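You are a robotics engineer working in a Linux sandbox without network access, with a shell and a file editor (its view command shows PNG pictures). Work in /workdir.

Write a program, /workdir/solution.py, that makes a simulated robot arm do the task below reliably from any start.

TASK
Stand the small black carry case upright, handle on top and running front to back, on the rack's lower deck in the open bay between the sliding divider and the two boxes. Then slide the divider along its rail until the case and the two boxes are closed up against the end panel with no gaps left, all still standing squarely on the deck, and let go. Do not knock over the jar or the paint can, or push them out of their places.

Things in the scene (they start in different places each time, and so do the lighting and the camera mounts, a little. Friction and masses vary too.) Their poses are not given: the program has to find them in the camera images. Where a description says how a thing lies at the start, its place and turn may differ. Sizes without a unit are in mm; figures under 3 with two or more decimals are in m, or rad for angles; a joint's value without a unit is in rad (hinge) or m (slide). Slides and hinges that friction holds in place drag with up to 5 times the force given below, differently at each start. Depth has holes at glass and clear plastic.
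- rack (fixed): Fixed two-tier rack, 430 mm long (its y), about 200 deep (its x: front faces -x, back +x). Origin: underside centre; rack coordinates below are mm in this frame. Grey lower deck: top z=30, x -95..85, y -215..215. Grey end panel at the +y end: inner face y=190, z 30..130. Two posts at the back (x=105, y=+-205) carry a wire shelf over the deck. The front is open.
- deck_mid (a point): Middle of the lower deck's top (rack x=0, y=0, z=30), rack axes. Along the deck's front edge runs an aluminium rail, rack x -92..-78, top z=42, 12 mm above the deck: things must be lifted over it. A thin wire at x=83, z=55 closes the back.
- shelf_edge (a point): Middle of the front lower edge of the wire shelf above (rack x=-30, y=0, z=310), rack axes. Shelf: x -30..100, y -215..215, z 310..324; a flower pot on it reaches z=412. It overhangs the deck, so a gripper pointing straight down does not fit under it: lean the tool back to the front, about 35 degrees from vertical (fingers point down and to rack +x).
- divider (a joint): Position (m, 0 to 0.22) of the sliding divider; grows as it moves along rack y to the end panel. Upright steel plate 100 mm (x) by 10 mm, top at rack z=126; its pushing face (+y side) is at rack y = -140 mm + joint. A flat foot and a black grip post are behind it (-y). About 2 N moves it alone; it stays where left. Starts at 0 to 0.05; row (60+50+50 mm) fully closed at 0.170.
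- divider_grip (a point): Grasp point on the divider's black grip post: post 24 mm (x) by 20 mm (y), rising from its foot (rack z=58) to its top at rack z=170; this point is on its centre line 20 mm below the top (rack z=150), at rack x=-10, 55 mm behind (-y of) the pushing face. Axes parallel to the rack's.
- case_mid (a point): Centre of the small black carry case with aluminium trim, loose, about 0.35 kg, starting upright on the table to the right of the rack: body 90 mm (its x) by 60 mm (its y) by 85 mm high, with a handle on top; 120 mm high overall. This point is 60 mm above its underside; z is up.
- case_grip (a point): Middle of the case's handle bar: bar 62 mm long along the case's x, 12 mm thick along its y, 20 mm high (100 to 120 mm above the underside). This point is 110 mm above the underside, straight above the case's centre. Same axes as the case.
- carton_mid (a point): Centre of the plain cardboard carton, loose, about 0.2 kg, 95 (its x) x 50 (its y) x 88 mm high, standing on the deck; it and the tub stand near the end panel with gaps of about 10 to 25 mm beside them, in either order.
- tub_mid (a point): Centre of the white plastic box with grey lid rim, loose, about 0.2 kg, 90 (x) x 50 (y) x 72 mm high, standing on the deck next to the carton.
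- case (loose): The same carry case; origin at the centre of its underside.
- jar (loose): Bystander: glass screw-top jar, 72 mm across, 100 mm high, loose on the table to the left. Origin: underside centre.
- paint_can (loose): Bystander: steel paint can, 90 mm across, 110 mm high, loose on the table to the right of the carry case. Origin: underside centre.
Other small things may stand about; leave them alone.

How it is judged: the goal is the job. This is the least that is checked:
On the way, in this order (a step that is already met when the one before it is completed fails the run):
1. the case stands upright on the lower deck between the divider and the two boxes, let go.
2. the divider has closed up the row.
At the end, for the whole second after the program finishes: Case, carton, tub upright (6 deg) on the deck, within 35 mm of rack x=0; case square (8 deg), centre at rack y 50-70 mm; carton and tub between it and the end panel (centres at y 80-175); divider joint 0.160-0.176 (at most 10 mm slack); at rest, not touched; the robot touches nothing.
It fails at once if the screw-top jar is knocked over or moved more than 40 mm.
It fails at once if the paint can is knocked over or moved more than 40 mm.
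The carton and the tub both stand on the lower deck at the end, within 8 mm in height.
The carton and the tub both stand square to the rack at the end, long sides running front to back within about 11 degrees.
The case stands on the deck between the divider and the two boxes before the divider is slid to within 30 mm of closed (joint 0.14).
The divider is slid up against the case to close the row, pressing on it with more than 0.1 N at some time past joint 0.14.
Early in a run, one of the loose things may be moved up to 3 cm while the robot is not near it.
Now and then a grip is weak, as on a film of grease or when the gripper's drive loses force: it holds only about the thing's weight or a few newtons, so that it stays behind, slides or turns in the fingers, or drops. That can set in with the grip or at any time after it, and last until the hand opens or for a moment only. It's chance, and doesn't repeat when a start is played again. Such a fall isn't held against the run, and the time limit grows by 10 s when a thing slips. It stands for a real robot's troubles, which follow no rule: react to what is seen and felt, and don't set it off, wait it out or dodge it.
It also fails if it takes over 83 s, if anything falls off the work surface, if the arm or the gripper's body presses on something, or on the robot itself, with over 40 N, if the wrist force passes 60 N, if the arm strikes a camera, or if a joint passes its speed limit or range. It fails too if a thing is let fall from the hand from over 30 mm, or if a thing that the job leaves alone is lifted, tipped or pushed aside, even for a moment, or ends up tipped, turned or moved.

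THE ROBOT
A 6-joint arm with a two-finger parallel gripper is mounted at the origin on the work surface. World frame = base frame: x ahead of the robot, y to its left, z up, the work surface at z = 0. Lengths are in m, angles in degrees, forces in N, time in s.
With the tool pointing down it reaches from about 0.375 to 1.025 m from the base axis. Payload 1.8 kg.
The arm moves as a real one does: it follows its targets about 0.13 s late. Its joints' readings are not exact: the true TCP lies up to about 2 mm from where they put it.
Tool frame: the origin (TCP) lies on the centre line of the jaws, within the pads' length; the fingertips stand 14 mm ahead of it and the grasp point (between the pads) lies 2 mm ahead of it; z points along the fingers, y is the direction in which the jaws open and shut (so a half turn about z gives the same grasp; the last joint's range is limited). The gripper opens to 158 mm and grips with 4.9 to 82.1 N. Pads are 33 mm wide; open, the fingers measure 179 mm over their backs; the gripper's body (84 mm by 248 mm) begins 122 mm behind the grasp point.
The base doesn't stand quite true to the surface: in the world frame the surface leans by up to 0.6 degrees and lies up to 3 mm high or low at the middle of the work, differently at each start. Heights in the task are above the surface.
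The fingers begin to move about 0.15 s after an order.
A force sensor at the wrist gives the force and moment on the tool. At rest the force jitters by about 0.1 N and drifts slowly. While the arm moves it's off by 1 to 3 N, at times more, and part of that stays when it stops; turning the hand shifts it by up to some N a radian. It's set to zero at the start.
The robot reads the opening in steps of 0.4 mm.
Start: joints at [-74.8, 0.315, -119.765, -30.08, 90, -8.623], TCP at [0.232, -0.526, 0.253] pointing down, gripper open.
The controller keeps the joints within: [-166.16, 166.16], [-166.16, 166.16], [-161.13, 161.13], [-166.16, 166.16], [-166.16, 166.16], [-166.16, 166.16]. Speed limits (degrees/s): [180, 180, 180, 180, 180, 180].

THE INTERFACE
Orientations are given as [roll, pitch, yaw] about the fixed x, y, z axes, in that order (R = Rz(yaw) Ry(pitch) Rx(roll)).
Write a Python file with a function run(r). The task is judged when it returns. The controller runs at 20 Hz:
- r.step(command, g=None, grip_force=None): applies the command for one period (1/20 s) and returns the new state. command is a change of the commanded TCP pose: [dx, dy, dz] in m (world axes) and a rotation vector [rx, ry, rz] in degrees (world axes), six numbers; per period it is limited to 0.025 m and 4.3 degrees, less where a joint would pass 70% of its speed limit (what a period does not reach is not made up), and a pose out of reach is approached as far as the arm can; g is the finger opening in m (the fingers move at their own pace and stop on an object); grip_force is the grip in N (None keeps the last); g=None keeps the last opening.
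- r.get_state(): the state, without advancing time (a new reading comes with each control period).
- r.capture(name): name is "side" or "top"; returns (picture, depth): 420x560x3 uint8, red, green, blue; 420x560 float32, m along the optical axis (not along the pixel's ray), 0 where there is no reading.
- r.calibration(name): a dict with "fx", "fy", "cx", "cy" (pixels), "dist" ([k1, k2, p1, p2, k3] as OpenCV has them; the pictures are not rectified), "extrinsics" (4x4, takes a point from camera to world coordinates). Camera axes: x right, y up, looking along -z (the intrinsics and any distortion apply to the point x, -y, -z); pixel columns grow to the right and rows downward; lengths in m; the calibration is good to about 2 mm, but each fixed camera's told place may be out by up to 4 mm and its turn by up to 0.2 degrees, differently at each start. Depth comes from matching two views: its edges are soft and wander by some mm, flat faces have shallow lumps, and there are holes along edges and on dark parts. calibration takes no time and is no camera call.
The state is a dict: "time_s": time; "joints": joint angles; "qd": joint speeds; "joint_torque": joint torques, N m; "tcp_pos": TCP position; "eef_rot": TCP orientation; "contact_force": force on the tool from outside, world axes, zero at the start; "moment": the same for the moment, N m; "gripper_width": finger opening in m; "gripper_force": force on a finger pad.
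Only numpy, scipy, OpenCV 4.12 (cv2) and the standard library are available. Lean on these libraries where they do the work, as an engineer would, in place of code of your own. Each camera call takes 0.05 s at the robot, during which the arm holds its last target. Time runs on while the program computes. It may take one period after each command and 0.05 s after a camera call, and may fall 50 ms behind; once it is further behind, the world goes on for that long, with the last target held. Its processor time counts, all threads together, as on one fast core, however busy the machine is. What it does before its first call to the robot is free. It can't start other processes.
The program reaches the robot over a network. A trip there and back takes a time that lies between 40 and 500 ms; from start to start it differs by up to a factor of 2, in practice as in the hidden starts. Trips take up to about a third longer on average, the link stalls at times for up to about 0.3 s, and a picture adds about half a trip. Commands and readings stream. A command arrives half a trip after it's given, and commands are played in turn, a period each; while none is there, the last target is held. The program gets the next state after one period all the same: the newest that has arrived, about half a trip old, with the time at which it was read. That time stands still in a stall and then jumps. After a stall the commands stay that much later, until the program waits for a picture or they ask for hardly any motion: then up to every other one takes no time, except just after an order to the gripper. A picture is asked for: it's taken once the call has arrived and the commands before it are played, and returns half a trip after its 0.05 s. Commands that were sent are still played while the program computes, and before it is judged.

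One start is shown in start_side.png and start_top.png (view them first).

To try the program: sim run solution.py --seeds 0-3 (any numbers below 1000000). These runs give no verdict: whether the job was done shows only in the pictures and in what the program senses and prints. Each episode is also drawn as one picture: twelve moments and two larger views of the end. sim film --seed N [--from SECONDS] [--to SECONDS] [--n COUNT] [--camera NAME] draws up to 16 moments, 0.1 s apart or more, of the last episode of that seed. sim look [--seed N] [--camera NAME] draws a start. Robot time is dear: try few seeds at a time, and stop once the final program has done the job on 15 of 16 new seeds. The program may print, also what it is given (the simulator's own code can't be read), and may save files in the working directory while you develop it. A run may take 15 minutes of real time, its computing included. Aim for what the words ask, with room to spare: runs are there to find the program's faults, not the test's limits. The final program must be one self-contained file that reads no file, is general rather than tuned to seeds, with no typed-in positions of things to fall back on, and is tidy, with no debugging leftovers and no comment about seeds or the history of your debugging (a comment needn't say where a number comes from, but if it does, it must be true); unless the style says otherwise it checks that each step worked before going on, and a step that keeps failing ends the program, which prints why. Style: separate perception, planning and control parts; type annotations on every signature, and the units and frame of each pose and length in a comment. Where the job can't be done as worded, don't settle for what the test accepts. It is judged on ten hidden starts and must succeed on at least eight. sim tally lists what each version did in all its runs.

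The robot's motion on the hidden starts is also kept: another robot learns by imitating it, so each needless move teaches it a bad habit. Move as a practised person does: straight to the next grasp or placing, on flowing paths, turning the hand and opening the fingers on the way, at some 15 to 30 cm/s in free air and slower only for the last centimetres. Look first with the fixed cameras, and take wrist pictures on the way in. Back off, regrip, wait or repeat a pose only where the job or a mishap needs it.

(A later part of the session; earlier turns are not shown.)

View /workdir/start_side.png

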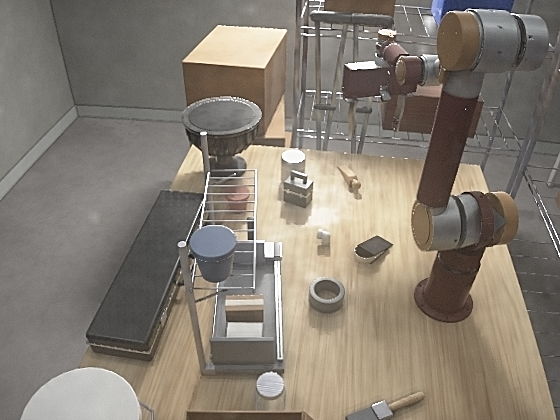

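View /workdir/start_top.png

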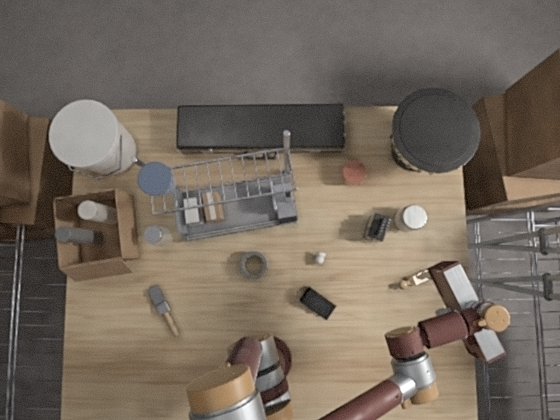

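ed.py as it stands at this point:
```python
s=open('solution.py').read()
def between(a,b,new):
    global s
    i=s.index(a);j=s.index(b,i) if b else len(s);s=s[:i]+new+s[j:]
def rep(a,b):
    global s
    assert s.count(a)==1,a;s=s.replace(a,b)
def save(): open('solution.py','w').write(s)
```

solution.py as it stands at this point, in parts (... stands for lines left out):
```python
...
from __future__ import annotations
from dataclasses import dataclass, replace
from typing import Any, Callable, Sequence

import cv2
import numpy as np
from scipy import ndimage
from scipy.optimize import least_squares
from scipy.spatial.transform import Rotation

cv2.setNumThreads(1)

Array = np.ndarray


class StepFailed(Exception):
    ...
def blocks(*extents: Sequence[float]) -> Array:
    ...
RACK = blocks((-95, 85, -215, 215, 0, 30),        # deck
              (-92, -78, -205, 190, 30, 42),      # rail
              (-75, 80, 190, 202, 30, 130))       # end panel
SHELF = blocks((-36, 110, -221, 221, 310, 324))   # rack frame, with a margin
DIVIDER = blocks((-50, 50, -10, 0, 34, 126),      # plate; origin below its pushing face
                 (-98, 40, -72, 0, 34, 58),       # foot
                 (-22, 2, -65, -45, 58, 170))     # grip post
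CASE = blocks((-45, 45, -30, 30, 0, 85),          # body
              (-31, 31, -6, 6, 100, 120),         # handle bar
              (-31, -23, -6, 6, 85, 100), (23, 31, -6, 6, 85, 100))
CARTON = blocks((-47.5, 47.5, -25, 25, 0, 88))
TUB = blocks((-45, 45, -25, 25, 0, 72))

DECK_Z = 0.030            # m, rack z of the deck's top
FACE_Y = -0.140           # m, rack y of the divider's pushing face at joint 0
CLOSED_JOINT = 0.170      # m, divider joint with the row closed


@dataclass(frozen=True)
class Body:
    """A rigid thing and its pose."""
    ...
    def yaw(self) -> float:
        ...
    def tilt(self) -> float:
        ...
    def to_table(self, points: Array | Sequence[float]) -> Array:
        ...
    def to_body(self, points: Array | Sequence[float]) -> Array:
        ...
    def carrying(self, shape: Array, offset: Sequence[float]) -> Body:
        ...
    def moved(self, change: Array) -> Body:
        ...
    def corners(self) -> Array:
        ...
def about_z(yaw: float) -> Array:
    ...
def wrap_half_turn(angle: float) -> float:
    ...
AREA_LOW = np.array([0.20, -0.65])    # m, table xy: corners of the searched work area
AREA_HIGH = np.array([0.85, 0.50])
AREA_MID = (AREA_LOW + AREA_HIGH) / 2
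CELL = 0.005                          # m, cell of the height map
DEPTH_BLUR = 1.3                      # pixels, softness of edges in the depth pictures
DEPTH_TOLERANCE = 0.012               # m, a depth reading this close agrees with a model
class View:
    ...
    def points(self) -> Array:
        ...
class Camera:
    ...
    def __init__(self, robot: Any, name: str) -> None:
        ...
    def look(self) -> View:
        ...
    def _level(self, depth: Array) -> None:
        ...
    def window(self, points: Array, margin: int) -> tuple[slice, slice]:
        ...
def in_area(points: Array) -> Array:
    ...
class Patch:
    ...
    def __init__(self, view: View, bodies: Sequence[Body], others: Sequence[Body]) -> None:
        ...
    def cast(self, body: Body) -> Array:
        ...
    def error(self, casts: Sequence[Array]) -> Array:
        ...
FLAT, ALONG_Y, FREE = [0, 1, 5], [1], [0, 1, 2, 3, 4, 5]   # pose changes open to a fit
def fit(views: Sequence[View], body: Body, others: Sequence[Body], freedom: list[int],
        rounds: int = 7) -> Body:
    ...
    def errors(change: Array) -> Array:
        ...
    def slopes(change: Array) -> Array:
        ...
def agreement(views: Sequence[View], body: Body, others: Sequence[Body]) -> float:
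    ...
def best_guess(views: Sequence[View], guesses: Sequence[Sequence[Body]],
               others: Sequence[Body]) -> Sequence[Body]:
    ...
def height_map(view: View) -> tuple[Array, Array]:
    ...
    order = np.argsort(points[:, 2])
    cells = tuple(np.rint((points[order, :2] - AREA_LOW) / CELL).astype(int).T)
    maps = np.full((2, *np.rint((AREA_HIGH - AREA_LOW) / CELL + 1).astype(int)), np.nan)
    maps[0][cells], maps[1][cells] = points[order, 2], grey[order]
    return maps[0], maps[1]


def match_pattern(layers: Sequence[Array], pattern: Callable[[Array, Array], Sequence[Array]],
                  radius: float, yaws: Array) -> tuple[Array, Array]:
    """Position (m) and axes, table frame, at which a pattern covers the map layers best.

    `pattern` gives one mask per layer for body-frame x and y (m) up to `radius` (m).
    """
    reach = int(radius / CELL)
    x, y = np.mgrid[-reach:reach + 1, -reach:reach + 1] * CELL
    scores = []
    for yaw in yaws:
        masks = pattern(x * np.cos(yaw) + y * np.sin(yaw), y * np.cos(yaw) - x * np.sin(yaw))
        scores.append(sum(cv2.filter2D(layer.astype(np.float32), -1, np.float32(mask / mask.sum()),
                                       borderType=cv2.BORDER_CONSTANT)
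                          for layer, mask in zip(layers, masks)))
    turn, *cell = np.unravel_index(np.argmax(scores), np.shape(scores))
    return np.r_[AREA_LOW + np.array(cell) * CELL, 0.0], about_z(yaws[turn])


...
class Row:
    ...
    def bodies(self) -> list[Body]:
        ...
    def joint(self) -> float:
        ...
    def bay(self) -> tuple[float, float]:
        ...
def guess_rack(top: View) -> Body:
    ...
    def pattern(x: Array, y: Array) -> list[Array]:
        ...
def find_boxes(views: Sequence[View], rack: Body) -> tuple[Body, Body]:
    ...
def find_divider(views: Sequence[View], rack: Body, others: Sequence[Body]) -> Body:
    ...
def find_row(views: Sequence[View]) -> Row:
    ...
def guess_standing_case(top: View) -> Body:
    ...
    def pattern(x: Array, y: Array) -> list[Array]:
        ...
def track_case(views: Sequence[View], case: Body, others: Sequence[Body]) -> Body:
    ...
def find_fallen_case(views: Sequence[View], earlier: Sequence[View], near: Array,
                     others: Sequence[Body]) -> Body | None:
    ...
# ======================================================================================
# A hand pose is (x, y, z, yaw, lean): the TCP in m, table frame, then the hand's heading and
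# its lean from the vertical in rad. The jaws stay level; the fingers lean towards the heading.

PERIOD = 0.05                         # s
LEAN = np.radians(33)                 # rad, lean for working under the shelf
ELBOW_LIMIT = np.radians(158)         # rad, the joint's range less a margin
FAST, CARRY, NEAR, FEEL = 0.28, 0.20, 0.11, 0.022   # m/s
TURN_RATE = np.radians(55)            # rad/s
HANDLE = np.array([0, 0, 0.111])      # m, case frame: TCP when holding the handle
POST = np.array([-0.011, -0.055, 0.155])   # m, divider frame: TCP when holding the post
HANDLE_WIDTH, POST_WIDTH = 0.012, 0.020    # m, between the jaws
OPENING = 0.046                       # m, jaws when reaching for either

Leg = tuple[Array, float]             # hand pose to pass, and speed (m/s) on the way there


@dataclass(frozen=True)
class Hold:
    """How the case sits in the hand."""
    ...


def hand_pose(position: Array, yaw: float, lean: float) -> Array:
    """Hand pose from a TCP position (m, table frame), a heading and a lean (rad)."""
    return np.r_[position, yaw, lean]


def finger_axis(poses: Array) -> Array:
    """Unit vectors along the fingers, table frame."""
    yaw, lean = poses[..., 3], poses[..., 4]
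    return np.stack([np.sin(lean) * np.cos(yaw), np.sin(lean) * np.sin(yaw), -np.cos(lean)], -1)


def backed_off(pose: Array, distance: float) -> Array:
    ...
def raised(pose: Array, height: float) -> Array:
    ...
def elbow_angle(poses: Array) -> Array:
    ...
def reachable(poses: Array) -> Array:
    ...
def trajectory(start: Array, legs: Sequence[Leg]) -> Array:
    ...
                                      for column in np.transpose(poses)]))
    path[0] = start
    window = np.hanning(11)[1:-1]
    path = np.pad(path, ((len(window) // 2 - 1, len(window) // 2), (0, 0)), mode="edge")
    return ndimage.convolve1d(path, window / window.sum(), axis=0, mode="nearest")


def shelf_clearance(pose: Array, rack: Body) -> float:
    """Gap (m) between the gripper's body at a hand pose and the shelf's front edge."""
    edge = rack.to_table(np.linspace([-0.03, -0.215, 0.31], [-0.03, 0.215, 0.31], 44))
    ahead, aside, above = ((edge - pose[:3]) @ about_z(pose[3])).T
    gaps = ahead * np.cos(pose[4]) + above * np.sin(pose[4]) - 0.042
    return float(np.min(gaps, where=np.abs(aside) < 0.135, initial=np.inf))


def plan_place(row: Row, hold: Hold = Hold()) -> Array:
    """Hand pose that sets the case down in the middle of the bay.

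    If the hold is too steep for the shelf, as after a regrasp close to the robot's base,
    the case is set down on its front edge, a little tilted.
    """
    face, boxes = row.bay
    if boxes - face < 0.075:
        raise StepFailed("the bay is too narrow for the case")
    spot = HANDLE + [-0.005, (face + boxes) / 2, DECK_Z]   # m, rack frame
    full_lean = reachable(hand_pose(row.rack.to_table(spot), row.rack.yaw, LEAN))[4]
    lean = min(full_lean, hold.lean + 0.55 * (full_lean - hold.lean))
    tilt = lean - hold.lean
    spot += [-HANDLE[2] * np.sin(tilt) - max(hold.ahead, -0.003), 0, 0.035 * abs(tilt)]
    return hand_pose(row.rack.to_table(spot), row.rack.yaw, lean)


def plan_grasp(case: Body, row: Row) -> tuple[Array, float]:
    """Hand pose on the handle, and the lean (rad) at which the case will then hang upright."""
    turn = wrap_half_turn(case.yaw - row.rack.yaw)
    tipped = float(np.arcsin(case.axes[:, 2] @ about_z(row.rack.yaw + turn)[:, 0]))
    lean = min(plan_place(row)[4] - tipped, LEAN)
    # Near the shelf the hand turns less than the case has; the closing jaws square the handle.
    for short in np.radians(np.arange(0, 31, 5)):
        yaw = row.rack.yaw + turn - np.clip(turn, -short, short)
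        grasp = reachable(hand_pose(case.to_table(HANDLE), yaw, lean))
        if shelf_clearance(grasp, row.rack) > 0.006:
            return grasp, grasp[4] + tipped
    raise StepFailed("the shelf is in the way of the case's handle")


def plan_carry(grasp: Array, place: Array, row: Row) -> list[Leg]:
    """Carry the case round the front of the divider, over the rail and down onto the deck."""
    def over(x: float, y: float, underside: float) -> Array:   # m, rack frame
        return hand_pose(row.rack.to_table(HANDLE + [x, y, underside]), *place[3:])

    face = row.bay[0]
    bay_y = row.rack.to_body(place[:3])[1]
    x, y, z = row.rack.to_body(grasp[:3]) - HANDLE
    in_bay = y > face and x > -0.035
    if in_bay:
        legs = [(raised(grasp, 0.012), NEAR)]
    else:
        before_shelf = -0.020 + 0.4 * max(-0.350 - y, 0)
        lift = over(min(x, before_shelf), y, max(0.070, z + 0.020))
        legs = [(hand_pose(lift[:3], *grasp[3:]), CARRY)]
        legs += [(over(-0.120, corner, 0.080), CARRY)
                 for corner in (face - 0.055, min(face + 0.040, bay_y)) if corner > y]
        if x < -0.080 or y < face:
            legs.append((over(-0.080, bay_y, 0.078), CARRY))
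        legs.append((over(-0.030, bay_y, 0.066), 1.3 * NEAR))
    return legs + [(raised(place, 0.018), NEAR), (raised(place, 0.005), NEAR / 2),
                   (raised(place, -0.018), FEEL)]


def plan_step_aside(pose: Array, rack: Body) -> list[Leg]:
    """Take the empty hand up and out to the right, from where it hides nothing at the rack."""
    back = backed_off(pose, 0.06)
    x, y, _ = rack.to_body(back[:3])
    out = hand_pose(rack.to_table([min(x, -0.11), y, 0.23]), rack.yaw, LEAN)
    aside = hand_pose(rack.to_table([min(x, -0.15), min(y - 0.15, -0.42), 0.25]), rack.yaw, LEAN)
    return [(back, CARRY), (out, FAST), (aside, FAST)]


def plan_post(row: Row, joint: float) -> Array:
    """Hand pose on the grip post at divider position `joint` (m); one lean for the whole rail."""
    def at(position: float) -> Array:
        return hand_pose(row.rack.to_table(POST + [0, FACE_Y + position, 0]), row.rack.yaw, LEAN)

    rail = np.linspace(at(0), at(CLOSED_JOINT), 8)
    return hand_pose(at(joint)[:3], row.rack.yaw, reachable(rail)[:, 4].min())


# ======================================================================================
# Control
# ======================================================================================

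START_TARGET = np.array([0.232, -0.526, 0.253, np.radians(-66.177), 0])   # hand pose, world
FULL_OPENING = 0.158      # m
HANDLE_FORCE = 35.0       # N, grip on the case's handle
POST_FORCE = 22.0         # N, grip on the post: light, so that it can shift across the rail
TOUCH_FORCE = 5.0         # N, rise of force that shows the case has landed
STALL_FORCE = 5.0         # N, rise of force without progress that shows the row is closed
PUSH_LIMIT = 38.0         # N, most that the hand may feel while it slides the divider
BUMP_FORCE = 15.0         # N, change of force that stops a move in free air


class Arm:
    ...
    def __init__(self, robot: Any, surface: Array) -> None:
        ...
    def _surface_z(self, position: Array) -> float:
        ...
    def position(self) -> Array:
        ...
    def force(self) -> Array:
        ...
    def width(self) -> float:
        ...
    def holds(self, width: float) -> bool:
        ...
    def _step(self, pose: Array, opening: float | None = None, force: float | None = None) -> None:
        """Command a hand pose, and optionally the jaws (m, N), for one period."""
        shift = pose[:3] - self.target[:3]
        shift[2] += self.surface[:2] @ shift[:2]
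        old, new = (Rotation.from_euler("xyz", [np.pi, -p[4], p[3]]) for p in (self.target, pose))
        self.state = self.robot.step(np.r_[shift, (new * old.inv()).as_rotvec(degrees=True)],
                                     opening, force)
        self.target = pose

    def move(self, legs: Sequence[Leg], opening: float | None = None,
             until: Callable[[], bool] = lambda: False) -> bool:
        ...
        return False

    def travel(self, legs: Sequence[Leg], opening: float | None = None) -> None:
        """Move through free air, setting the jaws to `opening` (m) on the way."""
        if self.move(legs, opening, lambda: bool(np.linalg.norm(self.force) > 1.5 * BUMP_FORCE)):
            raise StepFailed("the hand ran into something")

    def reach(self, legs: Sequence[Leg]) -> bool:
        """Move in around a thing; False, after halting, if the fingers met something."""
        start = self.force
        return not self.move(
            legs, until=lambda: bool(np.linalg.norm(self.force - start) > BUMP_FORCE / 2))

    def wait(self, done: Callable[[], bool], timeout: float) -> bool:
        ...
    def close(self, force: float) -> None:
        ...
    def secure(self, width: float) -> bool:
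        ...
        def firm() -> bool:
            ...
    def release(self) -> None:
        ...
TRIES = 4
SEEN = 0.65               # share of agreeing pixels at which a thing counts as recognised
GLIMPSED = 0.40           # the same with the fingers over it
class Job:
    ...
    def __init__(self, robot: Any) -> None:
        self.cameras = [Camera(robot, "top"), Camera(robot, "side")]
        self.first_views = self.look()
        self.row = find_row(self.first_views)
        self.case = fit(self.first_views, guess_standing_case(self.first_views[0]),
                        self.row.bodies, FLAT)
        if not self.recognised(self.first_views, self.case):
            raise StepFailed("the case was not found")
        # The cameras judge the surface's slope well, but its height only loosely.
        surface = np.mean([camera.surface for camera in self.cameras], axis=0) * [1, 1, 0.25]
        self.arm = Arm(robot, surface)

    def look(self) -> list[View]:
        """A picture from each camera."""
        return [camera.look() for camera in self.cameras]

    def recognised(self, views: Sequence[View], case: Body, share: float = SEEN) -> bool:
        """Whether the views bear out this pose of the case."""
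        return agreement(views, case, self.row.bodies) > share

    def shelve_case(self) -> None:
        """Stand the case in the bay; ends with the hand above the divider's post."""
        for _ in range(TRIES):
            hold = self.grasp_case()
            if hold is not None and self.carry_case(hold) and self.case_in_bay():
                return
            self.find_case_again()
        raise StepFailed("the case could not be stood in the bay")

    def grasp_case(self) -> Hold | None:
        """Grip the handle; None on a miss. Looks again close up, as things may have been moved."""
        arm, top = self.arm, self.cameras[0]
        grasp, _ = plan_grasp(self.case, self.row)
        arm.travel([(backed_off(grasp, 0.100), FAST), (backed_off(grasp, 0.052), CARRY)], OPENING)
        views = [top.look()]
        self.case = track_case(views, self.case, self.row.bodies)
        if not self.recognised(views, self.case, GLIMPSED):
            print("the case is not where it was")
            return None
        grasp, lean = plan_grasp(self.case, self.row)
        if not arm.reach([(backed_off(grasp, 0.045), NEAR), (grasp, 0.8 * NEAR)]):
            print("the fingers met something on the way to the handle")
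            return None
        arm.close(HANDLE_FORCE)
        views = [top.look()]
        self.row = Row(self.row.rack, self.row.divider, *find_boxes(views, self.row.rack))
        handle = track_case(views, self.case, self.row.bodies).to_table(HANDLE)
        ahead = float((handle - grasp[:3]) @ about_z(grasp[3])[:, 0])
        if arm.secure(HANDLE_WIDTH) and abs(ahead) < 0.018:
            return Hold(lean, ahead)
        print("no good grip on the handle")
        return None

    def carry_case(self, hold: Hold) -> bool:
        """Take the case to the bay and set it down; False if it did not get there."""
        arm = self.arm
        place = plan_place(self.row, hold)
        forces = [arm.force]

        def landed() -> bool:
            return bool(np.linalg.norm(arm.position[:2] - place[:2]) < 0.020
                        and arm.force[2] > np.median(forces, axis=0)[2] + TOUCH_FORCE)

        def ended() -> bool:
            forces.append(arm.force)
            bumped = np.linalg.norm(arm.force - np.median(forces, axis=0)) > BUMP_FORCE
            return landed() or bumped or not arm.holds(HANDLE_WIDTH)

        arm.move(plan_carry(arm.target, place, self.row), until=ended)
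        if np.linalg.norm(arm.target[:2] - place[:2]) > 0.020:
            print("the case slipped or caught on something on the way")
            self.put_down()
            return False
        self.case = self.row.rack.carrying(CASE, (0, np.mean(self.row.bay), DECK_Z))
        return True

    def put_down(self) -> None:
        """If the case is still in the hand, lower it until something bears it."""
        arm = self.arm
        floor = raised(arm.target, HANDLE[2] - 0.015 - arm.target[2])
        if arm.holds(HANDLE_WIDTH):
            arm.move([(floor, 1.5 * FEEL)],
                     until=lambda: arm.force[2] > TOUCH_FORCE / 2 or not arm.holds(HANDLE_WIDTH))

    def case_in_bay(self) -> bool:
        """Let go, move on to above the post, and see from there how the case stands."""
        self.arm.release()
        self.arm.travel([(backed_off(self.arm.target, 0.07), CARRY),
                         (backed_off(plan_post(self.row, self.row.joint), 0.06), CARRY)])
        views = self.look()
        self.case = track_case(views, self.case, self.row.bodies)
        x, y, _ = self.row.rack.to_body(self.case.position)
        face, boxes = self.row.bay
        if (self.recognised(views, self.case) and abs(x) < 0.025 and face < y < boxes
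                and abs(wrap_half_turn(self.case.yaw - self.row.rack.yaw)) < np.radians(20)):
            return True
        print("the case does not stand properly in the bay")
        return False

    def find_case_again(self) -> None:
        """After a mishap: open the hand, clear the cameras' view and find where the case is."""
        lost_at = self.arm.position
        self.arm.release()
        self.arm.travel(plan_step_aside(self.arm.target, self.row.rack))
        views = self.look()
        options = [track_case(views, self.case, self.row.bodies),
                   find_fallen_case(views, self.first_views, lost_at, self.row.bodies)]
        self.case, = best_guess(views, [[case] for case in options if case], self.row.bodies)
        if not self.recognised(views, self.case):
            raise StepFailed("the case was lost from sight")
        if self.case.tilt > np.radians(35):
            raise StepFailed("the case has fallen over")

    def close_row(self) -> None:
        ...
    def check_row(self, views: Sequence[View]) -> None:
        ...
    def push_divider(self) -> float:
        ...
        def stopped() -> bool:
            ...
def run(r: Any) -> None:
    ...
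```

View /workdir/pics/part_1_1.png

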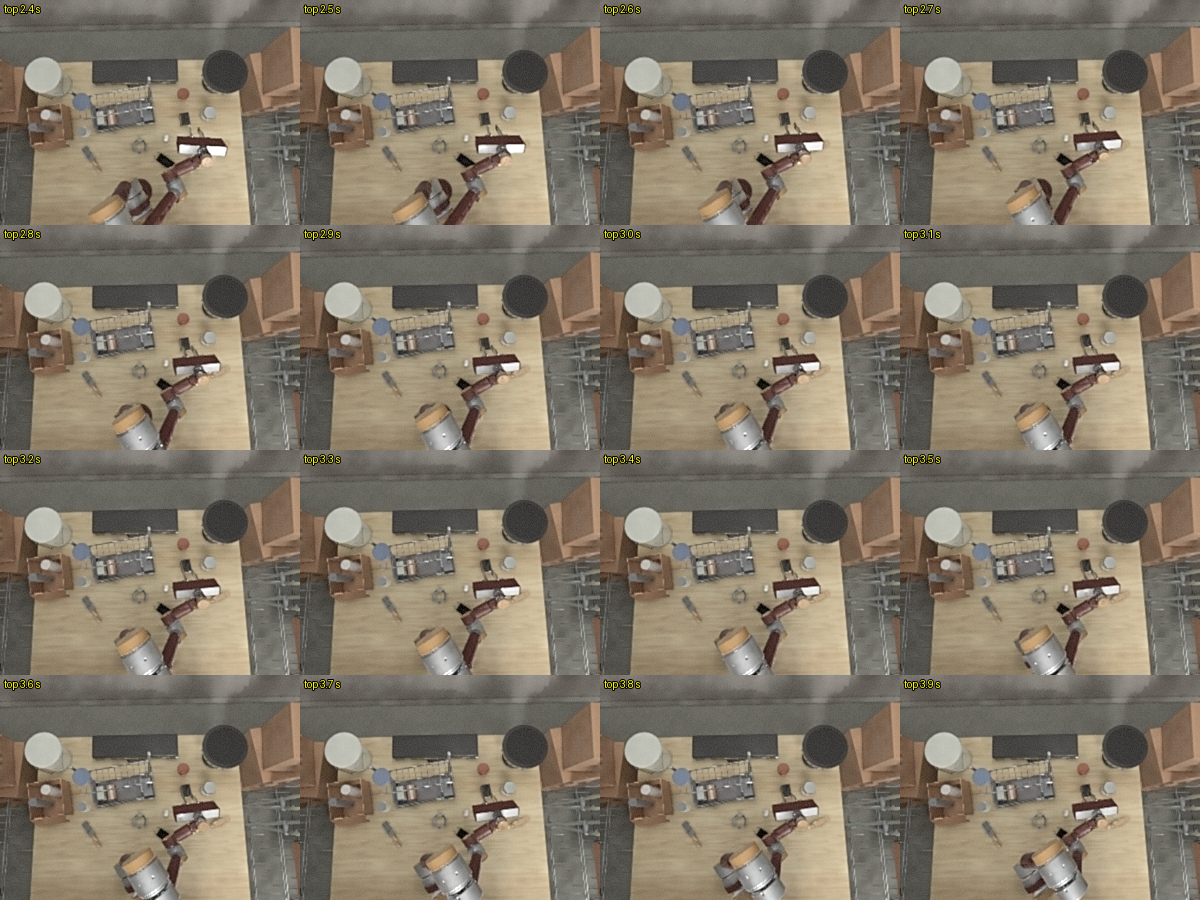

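```bash
cd /workdir; cat > edit3.py <<'E'
from ed import *
rep('''def match_pattern(''','''def obstacles(top: View, case: Body) -> Array:
    """Points (m, table frame) on everything low that stands on the table, except the case."""
    points = top.points()
    standing = (top.depth > 0) & in_area(points) & (points[..., 2] > 0.015) & (points[..., 2] < 0.2)
    points = points[ndimage.binary_opening(standing, np.ones((2, 2)))]
    on_case = np.all(np.abs(case.to_body(points) - [0, 0, 0.06]) < [0.058, 0.043, 0.075], axis=1)
    return points[~on_case]


def match_pattern(''')
between('def shelf_clearance(','def plan_grasp(','''def shelf_clearance(pose: Array, rack: Body) -> float:
    """Gap (m) between the shelf and the gripper's body or the wrist at a hand pose."""
    shelf = rack.to_table(np.mgrid[-0.03:0.10:6j, -0.215:0.215:30j, 0.31:0.324:2j].reshape(3, -1).T)
    local = (shelf - pose[:3]) @ hand_axes(pose).as_matrix()
    outside = np.maximum(HAND[:, None, :, 0] - local, local - HAND[:, None, :, 1])
    return float(np.linalg.norm(np.maximum(outside, 0), axis=-1).min())


def clear_of_shelf(pose: Array, rack: Body) -> Array:
    """The hand pose, moved out to the rack's front as far as the shelf requires."""
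    while shelf_clearance(reachable(pose), rack) < 0.018:
        pose = pose - np.r_[0.005 * rack.axes[:, 0], 0, 0]
    return pose


def plan_place(row: Row, hold: Hold = Hold()) -> Array:
    """Hand pose with the case standing in the middle of the bay."""
    face, boxes = row.bay
    if boxes - face < 0.075:
        raise StepFailed("the bay is too narrow for the case")
    spot = HANDLE + [-0.005 - max(hold.ahead, -0.003), (face + boxes) / 2, DECK_Z]   # m, rack frame
    return reachable(hand_pose(row.rack.to_table(spot), row.rack.yaw, LEAN))


''')
rep('''def finger_axis(''','''def hand_axes(pose: Array) -> Rotation:
    """Orientation of the tool frame at a hand pose."""
    return Rotation.from_euler("xyz", [np.pi, -pose[4], pose[3]])


def finger_axis(''')
between('        old, new = (Rotation','        self.target = pose','''        turn = (hand_axes(pose) * hand_axes(self.target).inv()).as_rotvec(degrees=True)
        self.state = self.robot.step(np.r_[shift, turn], opening, force)
''')
rep('''TUB = blocks((-45, 45, -25, 25, 0, 72))
''','''TUB = blocks((-45, 45, -25, 25, 0, 72))
HAND = blocks((-42, 42, -124, 124, -245, -120),   # gripper's body, tool frame
              (-55, 55, -55, 55, -400, -245))     # wrist
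''')
rep('''def plan_carry(''','''def plan_opening(grasp: Array, around: Array) -> float:
    """Jaw opening (m) for the handle: as wide as the points `around` (m, table frame) allow."""
    ahead, aside, above = ((around - grasp[:3]) @ about_z(grasp[3])).T
    room = np.min(np.abs(aside), where=(np.abs(ahead) < 0.05) & (above > -0.030), initial=np.inf)
    return float(np.clip(2 * (room - 0.024), OPENING, WIDE_OPENING))


def plan_pinch(case: Body, rack: Body) -> tuple[Array, float]:
    """Hand pose, pointing down, on a fallen case's handle, and the width (m) between the jaws.

    The jaws close along the case's level axis, so that it can swing upright between them.
    """
    on_side = abs(case.axes[2, 0]) < abs(case.axes[2, 1])
    jaws = case.axes[:, 0 if on_side else 1]
    pose = hand_pose(case.to_table(HANDLE + [0, 0, 0.002]) - [0, 0, 0.004],
                     wrap_half_turn(np.arctan2(jaws[1], jaws[0]) + np.pi / 2), 0.0)
    if shelf_clearance(raised(pose, 0.03), rack) < 0.006 or elbow_angle(pose) > ELBOW_LIMIT:
        raise StepFailed("the case has fallen over where the hand cannot reach its handle")
    return pose, HANDLE_LENGTH if on_side else HANDLE_WIDTH


def plan_free_spot(near: Array, around: Array) -> Array:
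    """A spot on the table close to `near` and clear of the points `around` (m, table frame)."""
    spots = near[:2] + np.mgrid[-0.06:0.06:13j, -0.06:0.06:13j].reshape(2, -1).T
    room = KDTree(around[around[:, 2] > 0.025, :2]).query(spots)[0]
    merit = 4 * np.minimum(room, 0.085) - np.linalg.norm(spots - near[:2], axis=1)
    return np.r_[spots[np.argmax(merit)], 0.0]


def plan_past_shelf(poses: Sequence[Array], speed: float, rack: Body) -> list[Leg]:
    """Legs from the first hand pose through the others, bowed out around the shelf."""
    return [(clear_of_shelf(pose, rack), speed) for start, end in zip(poses, poses[1:])
            for pose in np.linspace(start, end, 7)[1:]]


def plan_carry(''')
rep("from scipy.spatial.transform","from scipy.spatial import KDTree\nfrom scipy.spatial.transform")
rep('''OPENING = 0.046                       # m, jaws when reaching for either
''','''HANDLE_LENGTH = 0.062                 # m
OPENING, WIDE_OPENING = 0.046, 0.076  # m, jaws when reaching in; wide for a thing that may shift
''')
rep("max(0.070, z + 0.020)","max(0.064, z + 0.020)")
rep('''    back = backed_off(pose, 0.06)
''','''    back = clear_of_shelf(backed_off(pose, 0.06), rack)
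''')
rep("    return [(back, CARRY), (out, FAST), (aside, FAST)]","    return [(back, CARRY), *plan_past_shelf([back, out, aside], FAST, rack)]")
rep('''        # The cameras judge''','''        self.around = obstacles(self.first_views[0], self.case)   # m, table frame
        self.home = self.case.position                            # m, table frame
        # The cameras judge''')
between('    def shelve_case(','    def carry_case(','''    def shelve_case(self) -> None:
        """Stand the case in the bay; ends with the hand above the divider's post."""
        for _ in range(TRIES):
            if self.case.tilt > FALLEN:
                self.stand_case_up()
            elif hold := self.grasp_case():
                if abs(hold.lean - plan_place(self.row)[4]) > np.radians(7):
                    print("this hold does not fit under the shelf: setting the case down to regrip")
                    self.park_case(0.0, hold.lean)
                elif self.carry_case(hold) and self.case_in_bay():
                    return
            self.find_case_again()
        raise StepFailed("the case could not be stood in the bay")

    def grasp_case(self) -> Hold | None:
        """Grip the handle; None on a miss. Looks again close up, as things may have been moved."""
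        arm, top = self.arm, self.cameras[0]
        grasp, _ = plan_grasp(self.case, self.row)
        arm.travel([(backed_off(grasp, 0.090), FAST), (backed_off(grasp, 0.045), CARRY)],
                   plan_opening(grasp, self.around))
        views = [top.look()]
        self.case = track_case(views, self.case, self.row.bodies)
        if not self.recognised(views, self.case, GLIMPSED):
            print("the case is not where it was")
            return None
        for _ in range(2):
            grasp, lean = plan_grasp(self.case, self.row)
            lined_up = backed_off(grasp, 0.9 * (arm.target[2] - grasp[2]) / np.cos(grasp[4]))
            if not arm.reach([(lined_up, NEAR), (grasp, 0.8 * NEAR)],
                             plan_opening(grasp, self.around)):
                print("the fingers met something on the way to the handle")
                return None
            arm.close(HANDLE_FORCE)
            views = [top.look()]
            self.row = Row(self.row.rack, self.row.divider, *find_boxes(views, self.row.rack))
            self.case = track_case(views, self.case, self.row.bodies)
            ahead, aside, _ = (self.case.to_table(HANDLE) - grasp[:3]) @ about_z(grasp[3])
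            if not arm.secure(HANDLE_WIDTH):
                break
            if abs(ahead) < 0.012:
                return Hold(lean, ahead)
            print("the grip is off the handle's middle")
            self.case = self.case.carrying(CASE, (self.case.axes.T @ about_z(grasp[3]))[:, 1] * -aside)
            arm.release()
        print("no good grip on the handle")
        return None

    def stand_case_up(self) -> None:
        """Lift the fallen case by its handle, so lightly held that it swings upright; park it."""
        arm, rack = self.arm, self.row.rack
        print("the case has fallen over: standing it up")
        pinch, width = plan_pinch(self.case, rack)
        above = raised(pinch, 0.16 - pinch[2])
        arm.travel(plan_past_shelf([arm.target, raised(above, 0.05), above], FAST, rack),
                   width + 0.028)
        if not arm.reach([*plan_past_shelf([above, raised(pinch, 0.05)], CARRY, rack),
                          (raised(pinch, 0.03), NEAR), (pinch, NEAR / 2)]):
            return
        arm.close(PINCH_FORCE)
        if not arm.secure(width):
            return
        # The handle swings over the edge that the case rests on.
        pivot = self.case.corners()[:8].mean(axis=0) - 0.0425 * self.case.axes[:, 2]
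        hanging = hand_pose(np.r_[pivot[:2], max(0.135, pivot[2] + 0.095)], *pinch[3:])
        halfway = pinch + (hanging - pinch) * [0.3, 0.3, 0.7, 0, 0]
        if not arm.reach(plan_past_shelf([pinch, halfway, hanging], NEAR, rack)):
            return
        arm.close(HANDLE_FORCE)
        if arm.secure(width):
            self.park_case(0.0 if width == HANDLE_WIDTH else np.copysign(np.pi / 2, pinch[3]), 0.0)

    def park_case(self, yaw: float, lean: float) -> None:
        """Set the held case down near where it started, with the hand at `yaw` and `lean` (rad)."""
        arm, rack = self.arm, self.row.rack
        width, spot = arm.width, plan_free_spot(self.home, self.around)
        x, y, _ = rack.to_body(arm.target[:3])
        lifted = raised(arm.target, 0.20 - arm.target[2])
        route = [arm.target, lifted]
        if y > -0.26:   # before the rack: stay in front of the divider
            route += [hand_pose(rack.to_table([min(x, -0.13), along, 0.20]), *lifted[3:])
                      for along in (y, -0.26)]
        route += [hand_pose(spot + [0, 0, z], yaw, lean) for z in (0.20, 0.155)]
        arm.move(plan_past_shelf(route, CARRY, rack),
                 until=lambda: not arm.holds(width) or np.linalg.norm(arm.force) > BUMP_FORCE)
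        self.put_down(width)
        self.case = Body(CASE, spot, np.eye(3))

''')
rep("            self.put_down()\n","            self.put_down(HANDLE_WIDTH)\n")
between('    def put_down(','    def case_in_bay','''    def put_down(self, width: float) -> None:
        """If the jaws still hold the case at `width` (m), lower it until something bears it."""
        arm = self.arm
        floor = raised(arm.target, HANDLE[2] - 0.015 - arm.target[2])
        if arm.holds(width):
            arm.move([(floor, 1.3 * FEEL)],
                     until=lambda: arm.force[2] > TOUCH_FORCE / 3 or not arm.holds(width))

''')
rep('''        if self.case.tilt > np.radians(35):
            raise StepFailed("the case has fallen over")
''','''        self.around = obstacles(views[0], self.case)
''')
rep("TRIES = 4\n","TRIES = 5\nFALLEN = np.radians(35)   # rad, tilt beyond which the case has to be stood up first\n")
between('    def reach(','    def wait(','''    def reach(self, legs: Sequence[Leg], opening: float | None = None) -> bool:
        """Move close to things, jaws at `opening` (m); False, after halting, on a touch."""
        start = self.force
        return not self.move(legs, opening,
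                             lambda: bool(np.linalg.norm(self.force - start) > 0.6 * BUMP_FORCE))

''')
save()
E
python3 edit3.py
(cat solution.py logw.py hook.py; echo "DROP={'0.36858':.10,'0.36492':.36,'0.36052':.40,'0.36232':.27}") > dev.py; sim run dev.py --seeds 0
```

```text
seed 0: ran (10.17 s, 0.82 s of it while the program computed)
  peaks (forces smoothed over 0.04 s; joint_speed as a share of its limit): {'wrist_N': 7.66, 'joint_speed': 0.28}
  printed:
    KEY 0.36858
      t0.0 case(rack) [  -6. -406.    0.] yaw 10.5 tilt 0 ag 0.95 bay [-0.101  0.048]
      t2.8 case(rack) [  -5. -407.    0.] yaw 10.8 tilt 0 ag 0.91 bay [-0.101  0.048]
      EMULATED DROP 5.3333
    the case slipped or caught on something on the way
      t8.0 case(rack) [ -63. -307.   23.] yaw 3.3 tilt 78 ag 0.91 bay [-0.101  0.047]
    the case has fallen over: standing it up
    stopped: the case has fallen over where the hand cannot reach its handle
seed 0 drawn, picture: /workdir/pics/film_26_0.png
1 run
```

```bash
cd /workdir; cat > edit4.py <<'E'
from ed import *
import ed,re
between('def shelf_clearance(','def plan_place(','''def clearance(pose: Array, row: Row) -> float:
    """Gap (m) from the gripper's body and the wrist at a hand pose to the shelf or the divider."""
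    shelf = np.mgrid[-0.03:0.10:6j, -0.215:0.215:30j, 0.31:0.324:2j].reshape(3, -1).T   # m, rack
    points = np.vstack([row.rack.to_table(shelf), row.divider.corners()])
    local = (points - pose[:3]) @ hand_axes(pose).as_matrix()
    outside = np.maximum(HAND[:, None, :, 0] - local, local - HAND[:, None, :, 1])
    return float(np.linalg.norm(np.maximum(outside, 0), axis=-1).min())


def clear_of_rack(pose: Array, row: Row) -> Array:
    """The hand pose, moved the shortest way out to the rack's front or right until it is clear."""
    for distance in np.arange(0, 0.3, 0.005):
        for axis in row.rack.axes.T[:2]:
            moved = pose - np.r_[distance * axis, 0, 0]
            if clearance(reachable(moved), row) > 0.018:
                return moved
    raise StepFailed("there is no way past the rack")


''')
rep("shelf_clearance(grasp, row.rack)","clearance(grasp, row)")
between('def plan_pinch(','def plan_free_spot','''def plan_rescue(case: Body, row: Row, around: Array) -> tuple[Array, float, bool]:
    """A downward hand pose on a fallen case, the width gripped (m), and if it is on the handle.

    The jaws close along the case's level axis, so that it can swing upright by its handle.
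    Where the rack or the points `around` (m, table frame) prevent that, they take its body.
    """
    on_side = abs(case.axes[2, 0]) < abs(case.axes[2, 1])
    jaws = case.axes[:, 0 if on_side else 1]
    yaw = wrap_half_turn(np.arctan2(jaws[1], jaws[0]) + np.pi / 2)
    body_width, handle_width = np.diff(CASE[:2, 0 if on_side else 1])[:, 0]
    for along, width in ((0.113, handle_width), (0.045, body_width), (0.025, body_width)):
        on_handle = bool(width == handle_width)
        pose = hand_pose(case.to_table([0, 0, along]) + [0, 0, -0.004 if on_handle else 0.018],
                         yaw, 0.0)
        ahead, aside, above = ((around - pose[:3]) @ about_z(yaw)).T
        in_the_way = (np.abs(ahead) < 0.019) & (np.abs(aside) < width / 2 + 0.026) & (above > -0.014)
        if (in_the_way.sum() < 6 and elbow_angle(pose) < ELBOW_LIMIT
                and min(clearance(raised(pose, lift), row) for lift in (0, 0.04)) > 0.008):
            return pose, float(width), on_handle
    raise StepFailed("the case has fallen over where the hand cannot reach it")


''')
between('def plan_past_shelf(','def plan_carry(','''def plan_past_rack(poses: Sequence[Array], speed: float, row: Row) -> list[Leg]:
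    """Legs at `speed` (m/s) from the first hand pose through the others, clear of the rack."""
    return [(clear_of_rack(pose, row), speed) for start, end in zip(poses, poses[1:])
            for pose in np.linspace(start, end, 7)[1:]]


def plan_park(start: Array, end: Array, row: Row) -> list[Leg]:
    """Carry the case from hand pose `start` to above hand pose `end`, right of the rack."""
    x, y, _ = row.rack.to_body(start[:3])
    level = max(end[2] + 0.09, start[2])   # m, table z of the TCP on the way
    route = [start, clear_of_rack(raised(start, level - start[2]), row)]
    if y > -0.22:   # stay in front of the divider
        route += [hand_pose(row.rack.to_table([min(x, -0.15), along, level]), *start[3:])
                  for along in (y, -0.28)]
    return plan_past_rack(route + [raised(end, level - end[2]), raised(end, 0.035)], CARRY, row)


''')
between('def plan_step_aside(','def plan_post(','''def plan_step_aside(pose: Array, row: Row) -> list[Leg]:
    """Take the empty hand up and out to the right, from where it hides nothing at the rack."""
    rack = row.rack
    back = backed_off(pose, max(0.06, 0.17 - pose[2]))
    x, y, _ = rack.to_body(back[:3])
    out = hand_pose(rack.to_table([min(x, -0.11), y, 0.23]), *pose[3:])
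    aside = hand_pose(rack.to_table([min(x, -0.15), min(y - 0.12, -0.42), 0.25]), rack.yaw, LEAN)
    return plan_past_rack([pose, back, out, aside], CARRY, row)


''')
rep("plan_step_aside(self.arm.target, self.row.rack)","plan_step_aside(self.arm.target, self.row)")
between('    def stand_case_up(','    def carry_case(','''    def rescue_case(self) -> None:
        """Stand the fallen case up on a free spot, or take it there as it lies if hemmed in."""
        arm, row = self.arm, self.row
        print("the case has fallen over")
        grip, width, on_handle = plan_rescue(self.case, row, self.around)
        above = raised(grip, 0.16 - grip[2])
        arm.travel(plan_past_rack([arm.target, raised(above, 0.05), above], FAST, row),
                   width + 0.028)
        if not arm.reach([*plan_past_rack([above, raised(grip, 0.055)], NEAR, row),
                          (raised(grip, 0.04), NEAR), (grip, NEAR / 2)]):
            return
        if on_handle:
            # A light pinch lets the case swing as its handle is drawn up over its base.
            arm.close(PINCH_FORCE)
            hanging = hand_pose(self.case.position + [0, 0, 0.1], *grip[3:])
            halfway = grip + (hanging - grip) * [0.3, 0.3, 0.7, 0, 0]
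            if not (arm.secure(width)
                    and arm.reach(plan_past_rack([grip, halfway, hanging], NEAR, row))):
                return
        arm.close(HANDLE_FORCE)
        if not arm.secure(width):
            return
        if on_handle:
            crosswise = width > 2 * HANDLE_WIDTH
            self.park_case(HANDLE[2] + 0.008, np.copysign(np.pi / 2, grip[3]) * crosswise, 0.0)
        else:
            self.park_case(0.060, grip[3], 0.0)

    def park_case(self, height: float, yaw: float, lean: float) -> None:
        """Set the held case down near where it started.

        It should land with the TCP at `height` (m, table frame) and the hand at `yaw`, `lean` (rad).
        """
        arm = self.arm
        width, spot = arm.width, plan_free_spot(self.home, self.around)
        end = hand_pose(spot + [0, 0, height], yaw, lean)
        arm.move(plan_park(arm.target, end, self.row),
                 until=lambda: not arm.holds(width) or np.linalg.norm(arm.force) > BUMP_FORCE)
        self.put_down(width, height)
        self.case = Body(CASE, spot, np.eye(3))

''')
rep("self.stand_case_up()","self.rescue_case()")
rep("self.park_case(0.0, hold.lean)","self.park_case(HANDLE[2], 0.0, hold.lean)")
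rep("self.put_down(HANDLE_WIDTH)","self.put_down(HANDLE_WIDTH, HANDLE[2])")
between('    def put_down(','        if arm.holds(width):','''    def put_down(self, width: float, height: float) -> None:
        """If the jaws still hold the case at `width` (m), lower it until something bears it.

        `height` is the TCP's (m, table frame) with the case on the bare table.
        """
        arm = self.arm
        floor = raised(arm.target, height - 0.022 - arm.target[2])
''')
rep("HANDLE_LENGTH = 0.062                 # m\n","")
rep("POST_FORCE = 22.0 ","PINCH_FORCE = 5.0         # N, grip in which the handle can turn\nPOST_FORCE = 22.0 ")
rep("FAST, CARRY, NEAR, FEEL = 0.28, 0.20,","FAST, CARRY, NEAR, FEEL = 0.28, 0.17,")
save()
E
python3 edit4.py
(cat solution.py logw.py hook.py; echo "DROP={'0.36858':.10,'0.36492':.36,'0.36052':.40,'0.36232':.27}") > dev.py; sim run dev.py --seeds 0-1
```

```text
seed 0: ran (25.43 s, 0.84 s of it while the program computed)
  peaks (forces smoothed over 0.04 s; joint_speed as a share of its limit): {'wrist_N': 19.3, 'joint_speed': 0.5}
  printed:
    KEY 0.36858
      t0.0 case(rack) [  -6. -406.    0.] yaw 10.5 tilt 0 ag 0.95 bay [-0.101  0.048]
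      t2.8 case(rack) [  -6. -406.    0.] yaw 13.0 tilt 0 ag 0.96 bay [-0.101  0.048]
      EMULATED DROP 5.3417
    the case slipped or caught on something on the way
      t8.3 case(rack) [ -37. -361.   -3.] yaw 9.4 tilt 5 ag 0.92 bay [-0.101  0.049]
      t10.2 case(rack) [ -40. -360.   -3.] yaw 6.6 tilt 5 ag 0.92 bay [-0.101  0.049]
      t18.3 case(rack) [  1. -23.  30.] yaw 0.3 tilt 0 ag 0.94 bay [-0.101  0.045]
      felt 0.1682 width 0.020
      t23.6 case(rack) [ 2. 62. 30.] yaw -2.0 tilt 0 ag 0.91 bay [0.029 0.033]
    done: the row is closed
seed 1: ran (40.38 s, 1.29 s of it while the program computed)
  peaks (forces smoothed over 0.04 s; joint_speed as a share of its limit): {'wrist_N': 16.57, 'joint_speed': 0.48}
  printed:
    KEY 0.36492
      t0.0 case(rack) [-114. -421.    0.] yaw -5.5 tilt 0 ag 0.90 bay [-0.125  0.052]
      t2.8 case(rack) [-114. -420.    0.] yaw -0.6 tilt 0 ag 0.91 bay [-0.125  0.052]
      EMULATED DROP 6.9917
    the case slipped or caught on something on the way
      t11.2 case(rack) [-190.  -84.   -2.] yaw -10.5 tilt 11 ag 0.90 bay [-0.125  0.049]
      t14.0 case(rack) [-193.  -83.   -2.] yaw -9.4 tilt 11 ag 0.50 bay [-0.125  0.049]
    this hold does not fit under the shelf: setting the case down to regrip
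      t23.1 case(rack) [ -36. -371.   -1.] yaw -6.7 tilt 2 ag 0.90 bay [-0.125  0.047]
      t25.2 case(rack) [ -36. -371.   -1.] yaw -6.8 tilt 2 ag 0.90 bay [-0.125  0.047]
      t33.2 case(rack) [  0. -33.  30.] yaw 5.6 tilt 0 ag 0.96 bay [-0.125  0.049]
      felt 0.1677 width 0.020
      t38.5 case(rack) [-4. 60. 30.] yaw -3.2 tilt 0 ag 0.93 bay [0.032 0.078]
    done: the row is closed
seed 0 drawn, picture: /workdir/pics/film_28_0.png
seed 1 drawn, picture: /workdir/pics/film_28_1.png
2 run
```

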